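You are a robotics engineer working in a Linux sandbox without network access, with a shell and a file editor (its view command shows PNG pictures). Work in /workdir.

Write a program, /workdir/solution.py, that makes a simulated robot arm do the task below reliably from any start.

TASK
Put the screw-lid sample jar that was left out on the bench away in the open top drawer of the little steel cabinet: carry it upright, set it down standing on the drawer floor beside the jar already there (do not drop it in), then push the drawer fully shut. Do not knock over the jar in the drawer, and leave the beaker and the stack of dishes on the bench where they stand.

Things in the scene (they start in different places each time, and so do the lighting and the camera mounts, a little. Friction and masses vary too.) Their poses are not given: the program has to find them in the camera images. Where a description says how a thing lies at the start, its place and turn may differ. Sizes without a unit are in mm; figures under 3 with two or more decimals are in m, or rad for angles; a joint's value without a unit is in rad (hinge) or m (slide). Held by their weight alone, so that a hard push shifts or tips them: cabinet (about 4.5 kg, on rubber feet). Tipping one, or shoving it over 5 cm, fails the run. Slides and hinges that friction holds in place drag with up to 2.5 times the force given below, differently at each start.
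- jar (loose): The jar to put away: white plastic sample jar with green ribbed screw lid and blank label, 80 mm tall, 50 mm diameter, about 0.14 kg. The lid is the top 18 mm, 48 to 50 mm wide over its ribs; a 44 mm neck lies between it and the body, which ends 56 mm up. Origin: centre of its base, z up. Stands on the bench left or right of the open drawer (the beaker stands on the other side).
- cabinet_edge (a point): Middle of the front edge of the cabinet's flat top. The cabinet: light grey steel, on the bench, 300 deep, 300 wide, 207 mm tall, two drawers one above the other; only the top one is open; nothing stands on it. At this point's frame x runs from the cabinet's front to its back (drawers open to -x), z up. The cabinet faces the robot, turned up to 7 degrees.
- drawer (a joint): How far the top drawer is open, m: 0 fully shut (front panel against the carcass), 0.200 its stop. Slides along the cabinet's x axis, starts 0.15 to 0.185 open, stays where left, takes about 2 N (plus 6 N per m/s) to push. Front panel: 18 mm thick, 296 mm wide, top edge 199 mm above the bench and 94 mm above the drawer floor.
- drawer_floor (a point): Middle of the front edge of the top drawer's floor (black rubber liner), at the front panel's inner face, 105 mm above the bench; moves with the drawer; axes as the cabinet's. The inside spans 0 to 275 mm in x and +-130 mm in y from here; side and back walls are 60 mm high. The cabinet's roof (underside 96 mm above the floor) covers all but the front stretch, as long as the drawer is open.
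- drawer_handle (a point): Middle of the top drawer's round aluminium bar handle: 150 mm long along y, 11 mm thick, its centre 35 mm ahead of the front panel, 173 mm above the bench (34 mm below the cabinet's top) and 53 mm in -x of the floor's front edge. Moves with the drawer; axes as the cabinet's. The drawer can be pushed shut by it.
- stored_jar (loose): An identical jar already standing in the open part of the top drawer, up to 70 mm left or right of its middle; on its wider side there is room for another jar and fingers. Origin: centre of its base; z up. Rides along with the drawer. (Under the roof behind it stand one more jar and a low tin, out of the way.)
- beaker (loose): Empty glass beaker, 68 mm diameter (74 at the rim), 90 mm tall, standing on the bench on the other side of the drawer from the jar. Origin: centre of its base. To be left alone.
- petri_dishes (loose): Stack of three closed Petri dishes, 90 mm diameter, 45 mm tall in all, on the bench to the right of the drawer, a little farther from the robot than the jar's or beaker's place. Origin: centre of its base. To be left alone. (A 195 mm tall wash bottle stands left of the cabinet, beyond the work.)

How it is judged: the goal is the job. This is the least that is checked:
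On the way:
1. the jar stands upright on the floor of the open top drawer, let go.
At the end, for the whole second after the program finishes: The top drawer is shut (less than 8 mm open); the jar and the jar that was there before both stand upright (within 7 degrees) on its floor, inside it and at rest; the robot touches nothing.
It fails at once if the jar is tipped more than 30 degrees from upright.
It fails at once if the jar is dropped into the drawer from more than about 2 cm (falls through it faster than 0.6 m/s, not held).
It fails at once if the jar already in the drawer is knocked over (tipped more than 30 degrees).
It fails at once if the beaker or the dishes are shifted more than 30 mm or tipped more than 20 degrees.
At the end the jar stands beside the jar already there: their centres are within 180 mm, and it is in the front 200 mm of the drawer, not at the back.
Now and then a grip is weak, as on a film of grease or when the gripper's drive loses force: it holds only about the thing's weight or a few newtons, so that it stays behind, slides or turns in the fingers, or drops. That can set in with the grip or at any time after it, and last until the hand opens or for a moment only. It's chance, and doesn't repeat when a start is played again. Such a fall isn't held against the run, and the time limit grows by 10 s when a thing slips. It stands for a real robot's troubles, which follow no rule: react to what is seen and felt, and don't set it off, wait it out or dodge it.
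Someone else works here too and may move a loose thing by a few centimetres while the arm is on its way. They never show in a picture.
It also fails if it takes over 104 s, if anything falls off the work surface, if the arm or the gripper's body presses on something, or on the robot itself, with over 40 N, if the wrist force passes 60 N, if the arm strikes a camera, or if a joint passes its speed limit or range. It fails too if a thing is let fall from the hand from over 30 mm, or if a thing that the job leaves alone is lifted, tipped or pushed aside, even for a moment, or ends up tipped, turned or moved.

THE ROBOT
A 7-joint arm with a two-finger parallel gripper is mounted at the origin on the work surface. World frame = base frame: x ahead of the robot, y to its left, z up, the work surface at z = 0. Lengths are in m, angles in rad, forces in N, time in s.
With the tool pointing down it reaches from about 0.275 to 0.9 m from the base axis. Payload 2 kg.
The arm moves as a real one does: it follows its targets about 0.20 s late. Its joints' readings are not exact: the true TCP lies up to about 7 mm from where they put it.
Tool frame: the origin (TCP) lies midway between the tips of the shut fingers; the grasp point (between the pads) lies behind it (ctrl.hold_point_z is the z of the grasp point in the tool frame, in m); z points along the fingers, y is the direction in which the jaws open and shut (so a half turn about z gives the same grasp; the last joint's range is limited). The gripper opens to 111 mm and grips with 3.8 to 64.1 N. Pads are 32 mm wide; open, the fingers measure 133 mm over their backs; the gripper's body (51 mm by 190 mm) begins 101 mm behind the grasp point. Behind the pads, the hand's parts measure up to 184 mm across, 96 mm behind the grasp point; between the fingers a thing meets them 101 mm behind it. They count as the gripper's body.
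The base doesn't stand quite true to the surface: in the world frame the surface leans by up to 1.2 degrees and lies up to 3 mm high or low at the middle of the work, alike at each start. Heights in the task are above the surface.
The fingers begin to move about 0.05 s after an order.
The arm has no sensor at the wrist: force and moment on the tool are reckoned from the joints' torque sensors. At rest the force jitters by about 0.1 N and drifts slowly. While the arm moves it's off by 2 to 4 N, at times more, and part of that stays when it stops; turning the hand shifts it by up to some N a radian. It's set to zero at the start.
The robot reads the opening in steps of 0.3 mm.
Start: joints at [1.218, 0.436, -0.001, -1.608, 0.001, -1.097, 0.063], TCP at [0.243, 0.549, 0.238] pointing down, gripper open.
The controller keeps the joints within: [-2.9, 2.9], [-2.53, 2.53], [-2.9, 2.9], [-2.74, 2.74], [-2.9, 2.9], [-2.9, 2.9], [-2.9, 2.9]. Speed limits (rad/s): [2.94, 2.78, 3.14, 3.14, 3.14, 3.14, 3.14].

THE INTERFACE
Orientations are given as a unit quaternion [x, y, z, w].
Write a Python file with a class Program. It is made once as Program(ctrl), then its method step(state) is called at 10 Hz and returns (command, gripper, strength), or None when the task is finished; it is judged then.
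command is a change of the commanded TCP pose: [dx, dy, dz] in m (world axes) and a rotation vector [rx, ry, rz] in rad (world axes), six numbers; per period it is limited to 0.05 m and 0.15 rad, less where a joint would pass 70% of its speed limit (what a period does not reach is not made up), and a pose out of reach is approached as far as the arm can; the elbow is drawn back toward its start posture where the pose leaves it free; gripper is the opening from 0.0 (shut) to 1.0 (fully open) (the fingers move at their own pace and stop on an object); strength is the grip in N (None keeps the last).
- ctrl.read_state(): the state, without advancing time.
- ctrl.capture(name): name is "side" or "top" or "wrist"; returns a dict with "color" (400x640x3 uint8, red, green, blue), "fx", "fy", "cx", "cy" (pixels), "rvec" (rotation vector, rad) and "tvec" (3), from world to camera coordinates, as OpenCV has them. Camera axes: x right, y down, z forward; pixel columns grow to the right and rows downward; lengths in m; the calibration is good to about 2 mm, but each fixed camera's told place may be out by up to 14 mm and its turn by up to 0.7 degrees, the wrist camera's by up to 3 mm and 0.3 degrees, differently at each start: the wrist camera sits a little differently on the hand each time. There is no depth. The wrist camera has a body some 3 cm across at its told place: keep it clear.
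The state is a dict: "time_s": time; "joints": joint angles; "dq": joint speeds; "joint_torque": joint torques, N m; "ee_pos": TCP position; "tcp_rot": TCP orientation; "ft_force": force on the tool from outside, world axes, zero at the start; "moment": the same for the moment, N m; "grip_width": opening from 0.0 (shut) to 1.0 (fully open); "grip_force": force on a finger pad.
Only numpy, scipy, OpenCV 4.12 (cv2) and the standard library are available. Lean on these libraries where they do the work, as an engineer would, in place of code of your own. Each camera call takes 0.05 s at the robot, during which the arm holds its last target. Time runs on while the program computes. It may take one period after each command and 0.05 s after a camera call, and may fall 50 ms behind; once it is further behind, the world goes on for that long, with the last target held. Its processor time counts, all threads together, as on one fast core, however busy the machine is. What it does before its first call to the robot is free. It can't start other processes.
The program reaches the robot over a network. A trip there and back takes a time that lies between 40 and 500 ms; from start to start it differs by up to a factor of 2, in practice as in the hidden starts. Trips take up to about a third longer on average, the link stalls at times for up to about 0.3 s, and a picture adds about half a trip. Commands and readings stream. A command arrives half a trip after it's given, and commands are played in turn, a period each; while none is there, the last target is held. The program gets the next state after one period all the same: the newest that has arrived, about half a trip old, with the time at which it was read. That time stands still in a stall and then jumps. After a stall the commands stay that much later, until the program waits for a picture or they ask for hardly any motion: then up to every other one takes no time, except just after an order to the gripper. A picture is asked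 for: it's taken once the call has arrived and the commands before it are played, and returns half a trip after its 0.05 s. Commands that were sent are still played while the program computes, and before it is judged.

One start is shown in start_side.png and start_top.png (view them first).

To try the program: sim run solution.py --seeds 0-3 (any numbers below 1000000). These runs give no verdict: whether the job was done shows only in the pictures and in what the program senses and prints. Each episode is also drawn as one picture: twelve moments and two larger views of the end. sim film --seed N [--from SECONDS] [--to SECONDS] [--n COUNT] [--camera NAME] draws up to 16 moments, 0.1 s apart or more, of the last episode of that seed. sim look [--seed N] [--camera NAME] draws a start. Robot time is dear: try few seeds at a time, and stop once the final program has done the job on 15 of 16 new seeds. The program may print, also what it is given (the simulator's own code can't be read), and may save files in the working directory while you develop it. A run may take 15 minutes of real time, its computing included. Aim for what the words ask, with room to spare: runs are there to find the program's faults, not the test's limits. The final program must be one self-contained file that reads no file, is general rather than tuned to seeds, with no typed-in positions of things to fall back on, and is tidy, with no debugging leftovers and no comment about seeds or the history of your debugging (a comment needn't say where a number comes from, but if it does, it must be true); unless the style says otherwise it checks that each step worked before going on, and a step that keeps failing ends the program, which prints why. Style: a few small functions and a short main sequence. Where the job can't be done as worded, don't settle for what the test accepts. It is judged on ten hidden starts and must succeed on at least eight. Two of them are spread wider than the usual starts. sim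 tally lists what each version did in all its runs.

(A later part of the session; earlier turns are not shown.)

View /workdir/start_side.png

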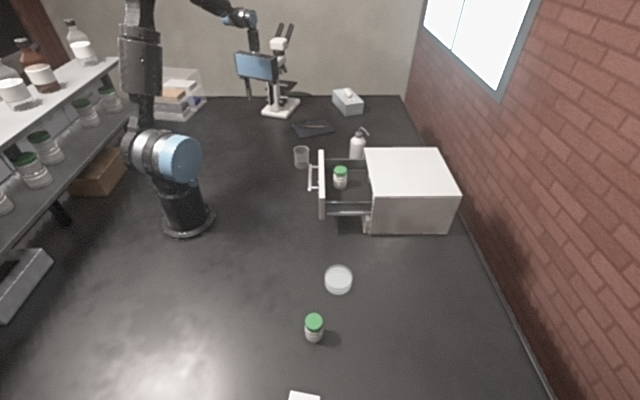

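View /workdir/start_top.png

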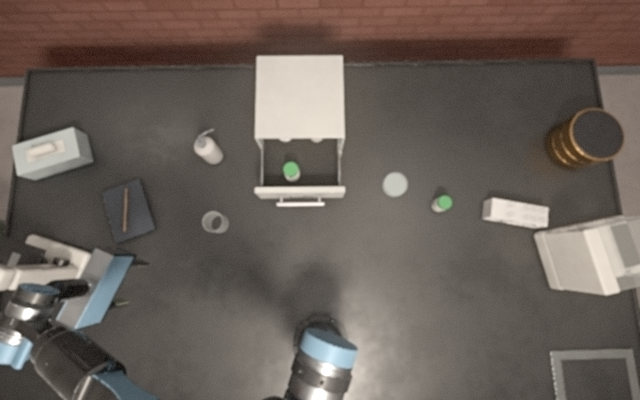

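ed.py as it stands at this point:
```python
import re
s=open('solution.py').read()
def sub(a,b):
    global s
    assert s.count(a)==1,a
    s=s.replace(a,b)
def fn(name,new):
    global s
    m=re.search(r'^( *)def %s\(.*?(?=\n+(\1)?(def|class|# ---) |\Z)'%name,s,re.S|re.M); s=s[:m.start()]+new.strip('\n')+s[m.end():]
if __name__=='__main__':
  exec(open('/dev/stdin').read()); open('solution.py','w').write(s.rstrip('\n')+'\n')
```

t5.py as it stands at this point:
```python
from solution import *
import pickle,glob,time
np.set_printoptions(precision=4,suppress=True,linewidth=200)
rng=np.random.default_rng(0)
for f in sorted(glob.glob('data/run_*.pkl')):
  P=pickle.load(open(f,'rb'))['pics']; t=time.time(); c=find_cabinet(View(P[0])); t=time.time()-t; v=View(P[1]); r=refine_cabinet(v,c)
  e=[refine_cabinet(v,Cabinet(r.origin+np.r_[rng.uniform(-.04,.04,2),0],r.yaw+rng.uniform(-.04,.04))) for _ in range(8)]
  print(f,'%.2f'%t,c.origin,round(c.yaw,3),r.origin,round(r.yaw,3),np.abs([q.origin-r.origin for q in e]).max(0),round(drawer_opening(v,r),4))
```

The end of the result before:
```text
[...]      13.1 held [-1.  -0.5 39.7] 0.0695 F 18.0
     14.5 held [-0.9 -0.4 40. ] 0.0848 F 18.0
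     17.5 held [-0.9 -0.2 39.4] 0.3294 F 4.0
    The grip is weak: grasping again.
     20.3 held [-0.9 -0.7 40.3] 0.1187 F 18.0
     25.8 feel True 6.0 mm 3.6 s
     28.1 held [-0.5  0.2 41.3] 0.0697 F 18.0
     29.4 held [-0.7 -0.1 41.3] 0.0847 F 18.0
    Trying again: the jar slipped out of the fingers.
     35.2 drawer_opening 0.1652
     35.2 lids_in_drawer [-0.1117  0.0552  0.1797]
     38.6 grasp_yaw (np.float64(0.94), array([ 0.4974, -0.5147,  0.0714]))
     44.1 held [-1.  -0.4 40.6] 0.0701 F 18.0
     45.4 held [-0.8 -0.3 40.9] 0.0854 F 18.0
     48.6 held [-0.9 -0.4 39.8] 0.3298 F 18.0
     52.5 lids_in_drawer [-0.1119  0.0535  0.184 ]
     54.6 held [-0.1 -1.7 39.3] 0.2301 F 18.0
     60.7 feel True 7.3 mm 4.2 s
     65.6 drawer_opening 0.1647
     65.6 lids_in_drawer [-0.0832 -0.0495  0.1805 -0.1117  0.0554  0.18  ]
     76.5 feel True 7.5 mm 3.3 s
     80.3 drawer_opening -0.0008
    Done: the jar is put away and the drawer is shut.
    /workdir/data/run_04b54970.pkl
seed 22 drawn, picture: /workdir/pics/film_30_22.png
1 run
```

```bash
cd /workdir; awk 'length>120' solution.py; cat solution.py
```

```text
"""Put the sample jar away in the cabinet's open drawer and push the drawer shut.

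The top camera gives rough places; the wrist camera measures whatever the hand comes near.
Every step is a generator that yields one motion command per period. Units: m, rad, N.
"""
from dataclasses import dataclass

import cv2
import numpy as np
from scipy.ndimage import gaussian_filter1d, map_coordinates
from scipy.optimize import least_squares
from scipy.spatial.distance import cdist
from scipy.spatial.transform import Rotation

cv2.setNumThreads(1)

# The things
JAR_HEIGHT, JAR_RADIUS = 0.080, 0.025
LID_RADIUS, LID_SIDE = 0.024, 0.015  # as the green part shows in pictures
CABINET_TOP, CABINET_HALF = 0.207, 0.150
PANEL_TOP, PANEL_THICK = 0.199, 0.018
FLOOR, FLOOR_HALF = 0.105, 0.130
HANDLE_HEIGHT, HANDLE_FRONT = 0.173, 0.0585  # front of the bar, ahead of the panel's inner face

# The robot
PERIOD = 0.1
REACH = 0.275, 0.9
FULL_OPENING, PAD_HALF, HAND_HALF = 0.111, 0.016, 0.095
CAMERA_AHEAD = 0.067  # of the TCP, along the tool's x
FINGER_ROW = 200  # the hand shows in wrist pictures only below this row

# The plan
SURVEY_HEIGHT, CARRY_HEIGHT = 0.45, 0.29
GRASP_DEPTH = 0.042  # fingertips below the top of the lid
RELEASE_OPENING = 0.072
FIRM, GENTLE = 18.0, 6.0  # grip for carrying and for touching down
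ATTEMPTS = 4
LOOK_YAWS = 0.0, 0.9, -0.9  # each try at the jar looks from another side, in case glare hides its lid
UP = np.array([0.0, 0.0, 1.0])


class Failure(Exception):
    """The job cannot go on."""


class Retry(Exception):
    """The hand is empty and the jar has to be fetched afresh."""


# ---------------------------------------------------------------- seeing

class View:
    """One picture with its calibration."""

    def __init__(self, shot):
        self.red, self.green, self.blue = cv2.split(shot["color"].astype(np.float32))
        self.whiteness = np.minimum(self.red, self.blue)
        self.greenness = self.green - (self.red + self.blue) / 2
        rotation = Rotation.from_rotvec(shot["rvec"]).as_matrix()
        self.centre = -rotation.T @ shot["tvec"]
        self.matrix = np.array([[shot["fx"], 0, shot["cx"]], [0, shot["fy"], shot["cy"]], [0, 0, 1]]) @ rotation

    def pixels(self, points):
        image = (points - self.centre) @ self.matrix.T
        return image[..., :2] / image[..., 2:]

    def on_plane(self, pixels, z):
        rays = np.insert(pixels, 2, 1, axis=-1) @ np.linalg.inv(self.matrix).T
        return self.centre + rays * (z - self.centre[2]) / rays[..., 2:]

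    def sample(self, image, points):
        pixels = self.pixels(points)
        return map_coordinates(image, [pixels[..., 1], pixels[..., 0]], order=1, mode="nearest")

    def steepest_rise(self, image, lines):
        """On each line of world points, the point where the image brightens most."""
        slope = gaussian_filter1d(self.sample(image, lines), 2, order=1, axis=-1)
        return lines[np.arange(len(lines)), slope.argmax(axis=1)]


@dataclass
class Cabinet:
    """The cabinet's frame: on the bench, under the middle of its top's front edge."""
    origin: np.ndarray
    yaw: float
    opening: float = 0.0

    def world(self, x, y, z):
        local = np.stack(np.broadcast_arrays(x, y, z), axis=-1)
        return self.origin + local @ Rotation.from_euler("z", self.yaw).as_matrix().T

    def local(self, points):
        return (points - self.origin) @ Rotation.from_euler("z", self.yaw).as_matrix()

    def over_drawer(self, point):
        x, y, _ = self.local(point)
        return -self.opening < x < 0 and abs(y) < FLOOR_HALF


def match_top(view, guess, depth, reach, cell):
    """Shift a guess to where the front `depth` of the bright top stands out best. Returns (score, cabinet)."""
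    def grid(margin):
        return np.mgrid[-margin:depth + margin:cell, -CABINET_HALF - margin:CABINET_HALF + margin:cell]

    border = 0.02
    x, y = grid(border)
    template = np.float32((x > 0) & (x < 2 * CABINET_HALF) & (abs(y) < CABINET_HALF))
    plan = view.sample(view.whiteness, guess.world(*grid(border + reach), CABINET_TOP))
    _, score, _, (col, row) = cv2.minMaxLoc(cv2.matchTemplate(plan, template, cv2.TM_CCOEFF_NORMED))
    return score, Cabinet(guess.world(row * cell - reach, col * cell - reach, 0.0), guess.yaw)


def find_cabinet(view):
    """Rough pose of the cabinet, searched for over all the bench within reach ahead."""
    middle = np.array([sum(REACH) / 2, 0.0, 0.0])
    matches = [match_top(view, Cabinet(middle, yaw), 2 * CABINET_HALF, 0.45, 0.005)
               for yaw in np.radians(np.arange(-16, 17, 2))]
    score, cabinet = max(matches, key=lambda match: match[0])
    if score < 0.5:
        raise Failure("the cabinet is not in the top picture")
    return cabinet


def refine_cabinet(view, cabinet):
    """Fit the cabinet's pose to the front and side edges of its top."""
    along_front, along_side = np.linspace(-0.11, 0.11, 30)[:, None], np.linspace(0.01, 0.06, 15)[:, None]
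    _, cabinet = match_top(view, cabinet, 0.04, 0.05, 0.002)
    for reach in (0.01, 0.005):
        inward = np.arange(-reach, reach, 0.0005)
        lines = (cabinet.world(inward, along_front, CABINET_TOP),
                 cabinet.world(along_side, CABINET_HALF - inward, CABINET_TOP),
                 cabinet.world(along_side, inward - CABINET_HALF, CABINET_TOP))
        edges = [view.pixels(view.steepest_rise(view.whiteness, line)) for line in lines]

        def misfit(pose):
            frame = Cabinet(pose[:3], pose[3])
            front, left, right = (frame.local(view.on_plane(edge, pose[2] + CABINET_TOP)) for edge in edges)
            return np.r_[front[:, 0], left[:, 1] - CABINET_HALF, right[:, 1] + CABINET_HALF]

        fit = least_squares(misfit, [*cabinet.origin, cabinet.yaw], loss="soft_l1", f_scale=0.001)
        cabinet = Cabinet(fit.x[:3], fit.x[3])
    if np.median(abs(fit.fun)) > 0.002 or abs(cabinet.origin[2]) > 0.025:
        raise Failure("the cabinet's edges do not fit the wrist picture")
    return cabinet


def drawer_opening(view, cabinet):
    """How far the drawer is open, from the outer edge of its panel on both sides of the handle."""
    y = np.linspace(0.09, 0.14, 10)
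    lines = cabinet.world(np.arange(-0.225, -0.010, 0.0005), np.r_[-y, y][:, None], PANEL_TOP)
    edge = cabinet.local(view.steepest_rise(view.whiteness, lines))
    return -np.median(edge[:, 0]) - PANEL_THICK


def green_patches(view, z):
    """Centre and radius of each green patch's inner and outer circle, as if the patch lay at height z.

    Glare on a lid spoils the inner circle, its reflection in a finger the outer one.
    """
    excess = cv2.GaussianBlur(view.green - np.maximum(view.red, view.blue), (0, 0), 0.7)
    circles = []
    for outline in cv2.findContours(np.uint8(excess > 15), cv2.RETR_EXTERNAL, cv2.CHAIN_APPROX_SIMPLE)[0]:
        if cv2.contourArea(outline) > 50:
            patch = cv2.fillPoly(np.zeros(excess.shape, np.uint8), [outline], 1)
            _, size, _, middle = cv2.minMaxLoc(cv2.distanceTransform(patch, cv2.DIST_L2, 5))
            circles += [(middle, size), cv2.minEnclosingCircle(outline)]
    ends = [view.on_plane(np.array([[col, row], [col + size, row]]), z) for (col, row), size in circles]
    return [(centre, np.linalg.norm(edge - centre)) for centre, edge in ends]


def fit_lid(view, lid):
    """Improve a guess at a level lid's top from its outline, whose size gives the distance. Returns (error, lid)."""
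    angles = np.linspace(0, 2 * np.pi, 60, endpoint=False)
    ring = LID_RADIUS * np.c_[np.cos(angles), np.sin(angles), 0 * angles]
    spokes = ring[:, None] * np.linspace(1.4, 0.7, 60)[:, None]

    def misfit(top, outline):
        slices = [view.on_plane(outline, top[2] - depth) - top for depth in np.linspace(0, LID_SIDE, 4)]
        return np.linalg.norm(np.array(slices)[..., :2], axis=-1).min(axis=0) - LID_RADIUS

    for _ in range(2):
        outline = view.pixels(view.steepest_rise(view.greenness, lid + spokes))
        leeway = 0.3 * (view.centre[2] - lid[2])
        fit = least_squares(misfit, lid, args=(outline,), bounds=(lid - leeway, lid + leeway),
                            loss="cauchy", f_scale=0.0006, ftol=1e-4, max_nfev=20)
        lid = fit.x
    is_green = np.percentile(view.sample(view.greenness, lid + spokes).max(axis=1), 60) > 18
    return np.median(abs(fit.fun)) if is_green else np.inf, lid


def find_lids(view, z, expected=()):
    """Tops of the level lids near height z in a wrist picture, the best fit first."""
    seen = [view.centre + (centre - view.centre) * LID_RADIUS / radius for centre, radius in green_patches(view, z)]
    fits = [fit_lid(view, guess) for guess in [*seen, *expected] if abs(guess[2] - z) < 0.15]
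    lids = []
    for error, lid in sorted(fits, key=lambda fit: fit[0]):
        is_new = all(np.linalg.norm((lid - other)[:2]) > 1.5 * LID_RADIUS for other in lids)
        if is_new and error < 0.002 and abs(lid[2] - z) < 0.06:
            lids.append(lid)
    return lids


def lid_near(view, place, within):
    """The lid that is within a distance of a place, sideways, or None."""
    lids = find_lids(view, place[2], [place])
    return next((lid for lid in lids if np.linalg.norm((lid - place)[:2]) < within), None)


def lids_in_drawer(view, cabinet):
    """The lids of the jars that stand on the open part of the drawer's floor."""
    z = cabinet.origin[2] + FLOOR + JAR_HEIGHT
    return [lid for lid in find_lids(view, z) if cabinet.over_drawer(lid) and abs(lid[2] - z) < 0.025]


def loose_lid(views, cabinet):
    """Rough place of the lid on the bench that is nearest to the drawer, from the first view that has one."""
    for view in views:
        places = [centre for centre, radius in green_patches(view, JAR_HEIGHT) if radius > LID_RADIUS / 2
                  and not cabinet.over_drawer(view.on_plane(view.pixels(centre), FLOOR + JAR_HEIGHT))
                  and REACH[0] < np.linalg.norm(centre[:2]) < REACH[1] and centre[0] > 0]
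        if places:
            return min(places, key=lambda place: np.linalg.norm(place - cabinet.world(-cabinet.opening, 0, 0)))
    raise Failure("no jar is in sight on the bench within reach")

def free_spot(cabinet, stored, hand_yaw):
    """Where to set the jar down, and the hand's yaw: jaws along the drawer, camera over the stored jar.

    With the stored jar near the middle, the side that the camera is already turned to wins.
    """
    y = cabinet.local(stored)[1]
    side = np.copysign(1.0, y + 0.008 * np.sign(hand_yaw - cabinet.yaw))
    middle = (y - side * (JAR_RADIUS + FLOOR_HALF)) / 2
    return cabinet.world(-cabinet.opening / 2, middle, FLOOR), cabinet.yaw + side * np.pi / 2


def obstacles_around(view, cabinet, lid):
    """Ground plan points of the drawer and of all sharp edges seen around the jar."""
    grey = cv2.GaussianBlur(np.uint8(view.green[:FINGER_ROW]), (0, 0), 1.5)
    shadowless = np.maximum(grey, cv2.medianBlur(grey, 101))
    rows, cols = np.nonzero(cv2.Canny(shadowless, 40, 80))
    clutter = view.on_plane(np.c_[cols, rows].astype(float), lid[2] - JAR_HEIGHT / 2)
    clutter = clutter[np.linalg.norm((clutter - lid)[:, :2], axis=1) > 2 * JAR_RADIUS]
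    x, y = np.meshgrid(np.linspace(-cabinet.opening - HANDLE_FRONT, 0.1, 30), np.linspace(-1, 1, 30) * CABINET_HALF)
    return np.r_[clutter, cabinet.world(x.ravel(), y.ravel(), 0.0)][:, :2]


def grasp_yaw(lid, obstacles, current, later):
    """The yaw that keeps the hand clear of the obstacles, with little turning now and later."""
    hand = np.array([[CAMERA_AHEAD, 0, 0]] + [[0, y, 0] for y in np.linspace(-HAND_HALF, HAND_HALF, 7)])

    def merit(yaw):
        footprint = lid + Rotation.from_euler("z", yaw).apply(hand)
        clearance = min(cdist(footprint[:, :2], obstacles).min(), 0.07)
        return clearance - 0.002 * abs(yaw - current) - 0.0015 * abs(yaw - later)

    return max(np.arctan2(lid[1], lid[0]) + np.radians(np.arange(-110, 111, 10)), key=merit)

class Arm:
    """The commanded pose of the downward-pointing hand, and the moves that change it."""

    def __init__(self, ctrl):
        self.ctrl = ctrl
        self.state = ctrl.read_state()
        self.target = np.array(self.state["ee_pos"])
        tool_x = Rotation.from_quat(self.state["tcp_rot"]).apply([1, 0, 0])
        self.yaw = np.arctan2(tool_x[1], tool_x[0])
        self.opening, self.strength = FULL_OPENING, FIRM
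        self.carrying = False

    def look(self, camera="wrist"):
        return View(self.ctrl.capture(camera))

    def width(self):
        return self.state["grip_width"] * FULL_OPENING

    def tick(self, shift=(0.0, 0.0, 0.0), turn=0.0):
        """One period of motion, watching the grip and the force."""
        self.target, self.yaw = self.target + shift, self.yaw + turn
        yield np.r_[shift, 0.0, 0.0, turn]
        if self.carrying and self.width() < 1.5 * JAR_RADIUS:
            self.carrying = False
            raise Retry("the jar slipped out of the fingers")
        if np.linalg.norm(self.state["ft_force"]) > 35:
            yield np.r_[self.state["ee_pos"] - self.target, 0.0, 0.0, 0.0]
            raise Failure("the hand ran into something")

    def pause(self, seconds):
        for _ in range(round(seconds / PERIOD)):
            yield from self.tick()

    def wait(self, done, otherwise):
        for _ in range(30):
            yield from self.tick()
            if done():
                return
        raise Failure(otherwise)

    def move(self, place, yaw=None, speed=0.3):
        """Go straight to a pose, starting and stopping smoothly, and wait for the arm to get there."""
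        shift, turn = place - self.target, 0.0 if yaw is None else yaw - self.yaw
        length = np.linalg.norm(shift)
        duration = max(np.pi / 2 * length / speed, 1.15 * abs(turn), np.sqrt(2 * length / speed), PERIOD)
        for share in np.diff(1 - np.cos(np.linspace(0, np.pi, int(duration / PERIOD) + 2))) / 2:
            yield from self.tick(shift * share, turn * share)
        yield from self.wait(lambda: np.linalg.norm(self.state["ee_pos"] - self.target) < 0.003
                             and abs(self.state["dq"]).max() < 0.1, "the arm does not reach its target")

    def move_to_height(self, z, speed=0.3):
        yield from self.move(np.r_[self.target[:2], z], speed=speed)

    def set_fingers(self, opening):
        """Open or shut the fingers and wait until they are there or press on something."""
        shutting, self.opening = opening < self.opening, opening
        yield from self.wait(lambda: abs(self.width() - opening) < 0.002
                             or shutting and self.state["grip_force"] > 0.2, "the fingers do not move")
        yield from self.pause(0.2)

    def feel(self, direction, distance, force, max_lead):
        """Creep on until something resists or holds the arm up; False if nothing does within the distance.

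        The target leads the arm by max_lead at most, which bounds the force however late the readings come.
        """
        yield from self.pause(0.3)
        start, rest = self.target, self.state["ft_force"]
        progress = []
        while not progress or progress[-1] < distance:
            progress.append((self.state["ee_pos"] - start) @ direction)
            lead = (self.target - self.state["ee_pos"]) @ direction
            stalled = len(progress) > 20 and progress[-1] - progress[-20] < 0.0003
            if stalled or (rest - self.state["ft_force"]) @ direction > force:
                yield from self.tick(-lead * direction)
                return True
            yield from self.tick(direction * np.clip(max_lead - lead, 0.0, 0.0004))
        return False

def look_down_on(arm, cabinet, x):
    """A wrist picture from high over the place x on the cabinet's axis, with the fingers shut."""
    arm.opening = 0.0
    yield from arm.move(cabinet.world(x - CAMERA_AHEAD, 0.0, SURVEY_HEIGHT), cabinet.yaw, speed=0.45)
    return arm.look()


def survey(arm, cabinet):
    """Measure the cabinet and the drawer, and find the jars that stand in it."""
    view = yield from look_down_on(arm, cabinet, -0.07)
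    cabinet = refine_cabinet(view, cabinet)
    cabinet.opening = drawer_opening(view, cabinet)
    stored = lids_in_drawer(view, cabinet)
    if not stored:
        raise Failure("no jar stands in the open drawer")
    return cabinet, stored, view


def held_lid(arm, view):
    """The lid between the fingers."""
    lid = lid_near(view, arm.target + GRASP_DEPTH * UP, JAR_RADIUS)
    if lid is None:
        yield from arm.pause(1.0)  # if the jar has just fallen, the fingers shut and this raises Retry
        raise Failure("the jar in the hand is not seen upright")
    return lid


def centre_on(arm, lid, above, yaw_for):
    """Bring the fingertips to a height above the lid, following the jar if it has been moved."""
    for _ in range(ATTEMPTS):
        yield from arm.move(lid + above * UP, yaw_for(lid), speed=0.25)
        lid = lid_near(arm.look(), lid, 0.1 if above > 0 else JAR_RADIUS)
        if lid is None:
            break
        if np.linalg.norm((lid - arm.target)[:2]) < 0.005:
            return lid
    raise Retry("the hand does not get over the jar")


def lift(arm):
    """Lift the jar, first a little, then all the way. False as soon as it slides or the grip is weak."""
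    seat = (yield from held_lid(arm, arm.look())) - arm.target
    for z in (arm.target[2] + 0.015, CARRY_HEIGHT):
        yield from arm.move_to_height(z, speed=0.2)
        lid = yield from held_lid(arm, arm.look())
        if np.linalg.norm(lid - arm.target - seat) > 0.006 or arm.state["grip_force"] < FIRM / 2:
            return False
    return True


def pick_up(arm, cabinet, lid, look_yaw, carry_yaw):
    """Grasp the jar on the bench and lift it; if the grip does not hold, put it back and grasp again."""
    arm.opening = FULL_OPENING
    yield from arm.move(np.r_[lid[:2], CARRY_HEIGHT], look_yaw, speed=0.45)
    view = arm.look()
    lid = lid_near(view, lid, 0.15)
    if lid is None or abs(lid[2] - JAR_HEIGHT) > 0.03:
        raise Retry("the jar is not seen standing on the bench")
    obstacles = obstacles_around(view, cabinet, lid)
    lid = yield from centre_on(arm, lid, 0.05, lambda place: grasp_yaw(place, obstacles, arm.yaw, carry_yaw))
    for _ in range(ATTEMPTS):
        lid = yield from centre_on(arm, lid, -GRASP_DEPTH, lambda _: arm.yaw)
        arm.strength = FIRM
        yield from arm.set_fingers(0.0)
        if abs(arm.width() - 2 * JAR_RADIUS) > 0.007:
            raise Retry("the fingers did not close on the jar")
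        arm.carrying = True
        if (yield from lift(arm)):
            return
        print("The grip is weak: grasping again.")
        yield from set_down(arm, lid[2])
    raise Failure("the grip on the jar keeps failing")


def set_down(arm, height, neighbour=None):
    """Lower the jar until it stands, its lid at the given height or level with a neighbour's, and let go."""
    # Stop first where the fingers would still clear the jar, should it slip out on the way down.
    yield from arm.move_to_height(min(arm.target[2], height + 0.008), speed=0.2)
    view = arm.look()
    if neighbour is not None and (seen := lid_near(view, neighbour, JAR_RADIUS)) is not None:
        height = seen[2]
    gap = (yield from held_lid(arm, view))[2] - height
    if gap > 0.002:
        yield from arm.move_to_height(arm.target[2] - max(gap - 0.006, 0.0), speed=0.1)
        arm.strength = GENTLE
        touched = yield from arm.feel(-UP, 0.014, force=3.5, max_lead=0.0018)
        if not touched and abs((yield from held_lid(arm, arm.look()))[2] - height) > 0.005:
            raise Failure("the jar finds no ground to stand on")
    arm.carrying = False
    yield from arm.set_fingers(RELEASE_OPENING)


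def put_in_drawer(arm, cabinet, stored):
    """Carry the jar over the free side of the drawer and stand it there, minding a moved neighbour."""
    for _ in range(ATTEMPTS):
        spot, yaw = free_spot(cabinet, stored, arm.yaw)
        yield from arm.move(np.r_[spot[:2], CARRY_HEIGHT], yaw, speed=0.25)
        stored = next(iter(lids_in_drawer(arm.look(), cabinet)), stored)
        if np.linalg.norm(free_spot(cabinet, stored, arm.yaw)[0] - spot) < 0.005:
            return (yield from set_down(arm, stored[2], neighbour=stored))
    raise Failure("the jar in the drawer does not stay in one place")


def shut_drawer(arm, cabinet):
    """Push the handle with the side of the shut fingers, feeling for the stop, and check by sight."""
    inward = cabinet.world(1.0, 0.0, 0.0) - cabinet.origin
    shut = cabinet.world(-HANDLE_FRONT - PAD_HALF, 0.0, HANDLE_HEIGHT - 0.025)
    for _ in range(ATTEMPTS):
        start = shut - (cabinet.opening + 0.02) * inward
        yield from arm.move(np.r_[start[:2], CABINET_TOP + 0.03], cabinet.yaw)
        yield from arm.move(start)
        yield from arm.move(shut - 0.006 * inward, speed=0.08)
        yield from arm.feel(inward, 0.02, force=6.0, max_lead=0.0035)
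        yield from arm.move(arm.target - 0.02 * inward)
        yield from arm.move_to_height(CABINET_TOP + 0.03)
        cabinet.opening = drawer_opening((yield from look_down_on(arm, cabinet, 0.02)), cabinet)
        if cabinet.opening < 0.004:
            return
    raise Failure(f"the drawer stays {cabinet.opening * 1000:.0f} mm open")


def job(arm):
    cabinet, stored, view = yield from survey(arm, find_cabinet(arm.look("top")))
    for look_yaw in LOOK_YAWS:
        try:
            lid = loose_lid((arm.look("top"), view), cabinet)
            yield from pick_up(arm, cabinet, lid, look_yaw, free_spot(cabinet, stored[0], arm.yaw)[1])
            yield from put_in_drawer(arm, cabinet, stored[0])
        except Retry as reason:
            print(f"Trying again: {reason}.")
            yield from arm.set_fingers(max(arm.opening, RELEASE_OPENING))
        yield from arm.move_to_height(CARRY_HEIGHT)
        cabinet, stored, view = yield from survey(arm, cabinet)
        if len(stored) > 1:
            yield from shut_drawer(arm, cabinet)
            return
    raise Failure(f"the jar is not in the drawer after {len(LOOK_YAWS)} attempts")


class Program:
    def __init__(self, ctrl):
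        self.arm = Arm(ctrl)
        self.commands = job(self.arm)

    def step(self, state):
        self.arm.state = state
        try:
            return next(self.commands), self.arm.opening / FULL_OPENING, self.arm.strength
        except StopIteration:
            print("Done: the jar is put away and the drawer is shut.")
        except Failure as reason:
            print(f"Stopped: {reason}.")
        return None
```

```bash
cd /workdir; python3 ed.py <<'E'
sub('''    y = np.linspace(0.09, 0.14, 10)
    lines = cabinet.world(np.arange(-0.225, -0.010, 0.0005), np.r_[-y, y][:, None], PANEL_TOP)
    edge = cabinet.local(view.steepest_rise(view.whiteness, lines))
    return -np.median(edge[:, 0]) - PANEL_THICK''','''    x, y = np.arange(-0.23, -0.010, 0.0005), np.linspace(0.09, 0.14, 10)
    profile = view.sample(view.whiteness, cabinet.world(x, np.r_[-y, y][:, None], PANEL_TOP)).mean(axis=0)
    return -x[gaussian_filter1d(profile, 2, order=1).argmax()] - PANEL_THICK''')
bar="# ---------------------------------------------------------------- "
sub("\n\ndef free_spot","\n\n\n"+bar+"planning\n\ndef free_spot")
sub("\n\nclass Arm:","\n\n\n"+bar+"moving\n\nclass Arm:")
sub("\n\ndef look_down_on","\n\n\n"+bar+"the steps\n\ndef look_down_on")
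sub('''def job(arm):
    cabinet, stored, view = yield from survey(arm, find_cabinet(arm.look("top")))''','''def job(arm):
    """Fetch the jar until two stand in the drawer, then shut it."""
    overview = arm.look("top")
    cabinet, stored, view = yield from survey(arm, find_cabinet(overview))''')
sub('(arm.look("top"), view), cabinet','(arm.look("top"), view, overview), cabinet')
E
python3 - <<'E'
from solution import *
import pickle,glob
for f in sorted(glob.glob('data/run_*.pkl')):
  P=pickle.load(open(f,'rb'))['pics']; c=refine_cabinet(View(P[1]),find_cabinet(View(P[0])))
  print([round(drawer_opening(View(s),c)*1e3) for s in P if s['name']=='wrist' and s['target'][2]>.44],end=' ')
E
echo; sim run solution.py --seeds 100-107
```

```text
[154, 154, -1] [170, 170, -1] [172, 172, -1] [163, 163, -1] [179, 180, -1] [178, 177] [150, 150, -1] [171, 171, -1] [174, 174, 0] [165, 165, 165, -1] [170, 170, -1] [182, 183, -1] [170, 170, -1] [156, 156, -1] [167, 166, -1] [183, 183, -1] [152, 152, -1] [151, 151, -1] [160, 160, 0] [160, 160, 160, 159, -1] [161, 161, -1] [160, 160, -1] [170, 170, 0] 
seed 100: ran (59.95 s, 0.07 s of it while the program computed)
  peaks (forces smoothed over 0.04 s; joint_speed as a share of its limit): {'wrist_N': 14.21, 'joint_speed': 0.43}
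  printed:
    Done: the jar is put away and the drawer is shut.
seed 101: ran (56.99 s, 0.05 s of it while the program computed)
  peaks (forces smoothed over 0.04 s; joint_speed as a share of its limit): {'wrist_N': 15.53, 'joint_speed': 0.43}
  printed:
    The grip is weak: grasping again.
    Done: the jar is put away and the drawer is shut.
seed 102: ran (55.94 s, 0.12 s of it while the program computed)
  peaks (forces smoothed over 0.04 s; joint_speed as a share of its limit): {'wrist_N': 15.04, 'joint_speed': 0.42}; upsets: ['jar was moved 26 mm at 9.5 s']
  printed:
    Done: the jar is put away and the drawer is shut.
seed 103: ran (53.65 s, 0.12 s of it while the program computed)
  peaks (forces smoothed over 0.04 s; joint_speed as a share of its limit): {'wrist_N': 16.39, 'joint_speed': 0.42}; upsets: ['jar was moved 18 mm at 9.0 s']
  printed:
    Done: the jar is put away and the drawer is shut.
seed 104: ran (46.88 s, 0.05 s of it while the program computed)
  peaks (forces smoothed over 0.04 s; joint_speed as a share of its limit): {'wrist_N': 14.26, 'joint_speed': 0.44}
  printed:
    Done: the jar is put away and the drawer is shut.
seed 105: ran (50.68 s, 0.05 s of it while the program computed)
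  peaks (forces smoothed over 0.04 s; joint_speed as a share of its limit): {'wrist_N': 15.29, 'joint_speed': 0.42}; upsets: ['jar was moved 29 mm at 8.3 s']
  printed:
    Done: the jar is put away and the drawer is shut.
seed 106: ran (56.24 s, 0.1 s of it while the program computed)
  peaks (forces smoothed over 0.04 s; joint_speed as a share of its limit): {'wrist_N': 17.39, 'joint_speed': 0.42}
  printed:
    Done: the jar is put away and the drawer is shut.
seed 107: ran (53.16 s, 0.12 s of it while the program computed)
  peaks (forces smoothed over 0.04 s; joint_speed as a share of its limit): {'wrist_N': 14.48, 'joint_speed': 0.42}
  printed:
    Done: the jar is put away and the drawer is shut.
seed 100 drawn, picture: /workdir/pics/film_38_100.png
seed 101 drawn, picture: /workdir/pics/film_38_101.png
seed 102 drawn, picture: /workdir/pics/film_38_102.png
seed 103 drawn, picture: /workdir/pics/film_38_103.png
seed 104 drawn, picture: /workdir/pics/film_38_104.png
seed 105 drawn, picture: /workdir/pics/film_38_105.png
seed 106 drawn, picture: /workdir/pics/film_38_106.png
seed 107 drawn, picture: /workdir/pics/film_38_107.png
8 run
```

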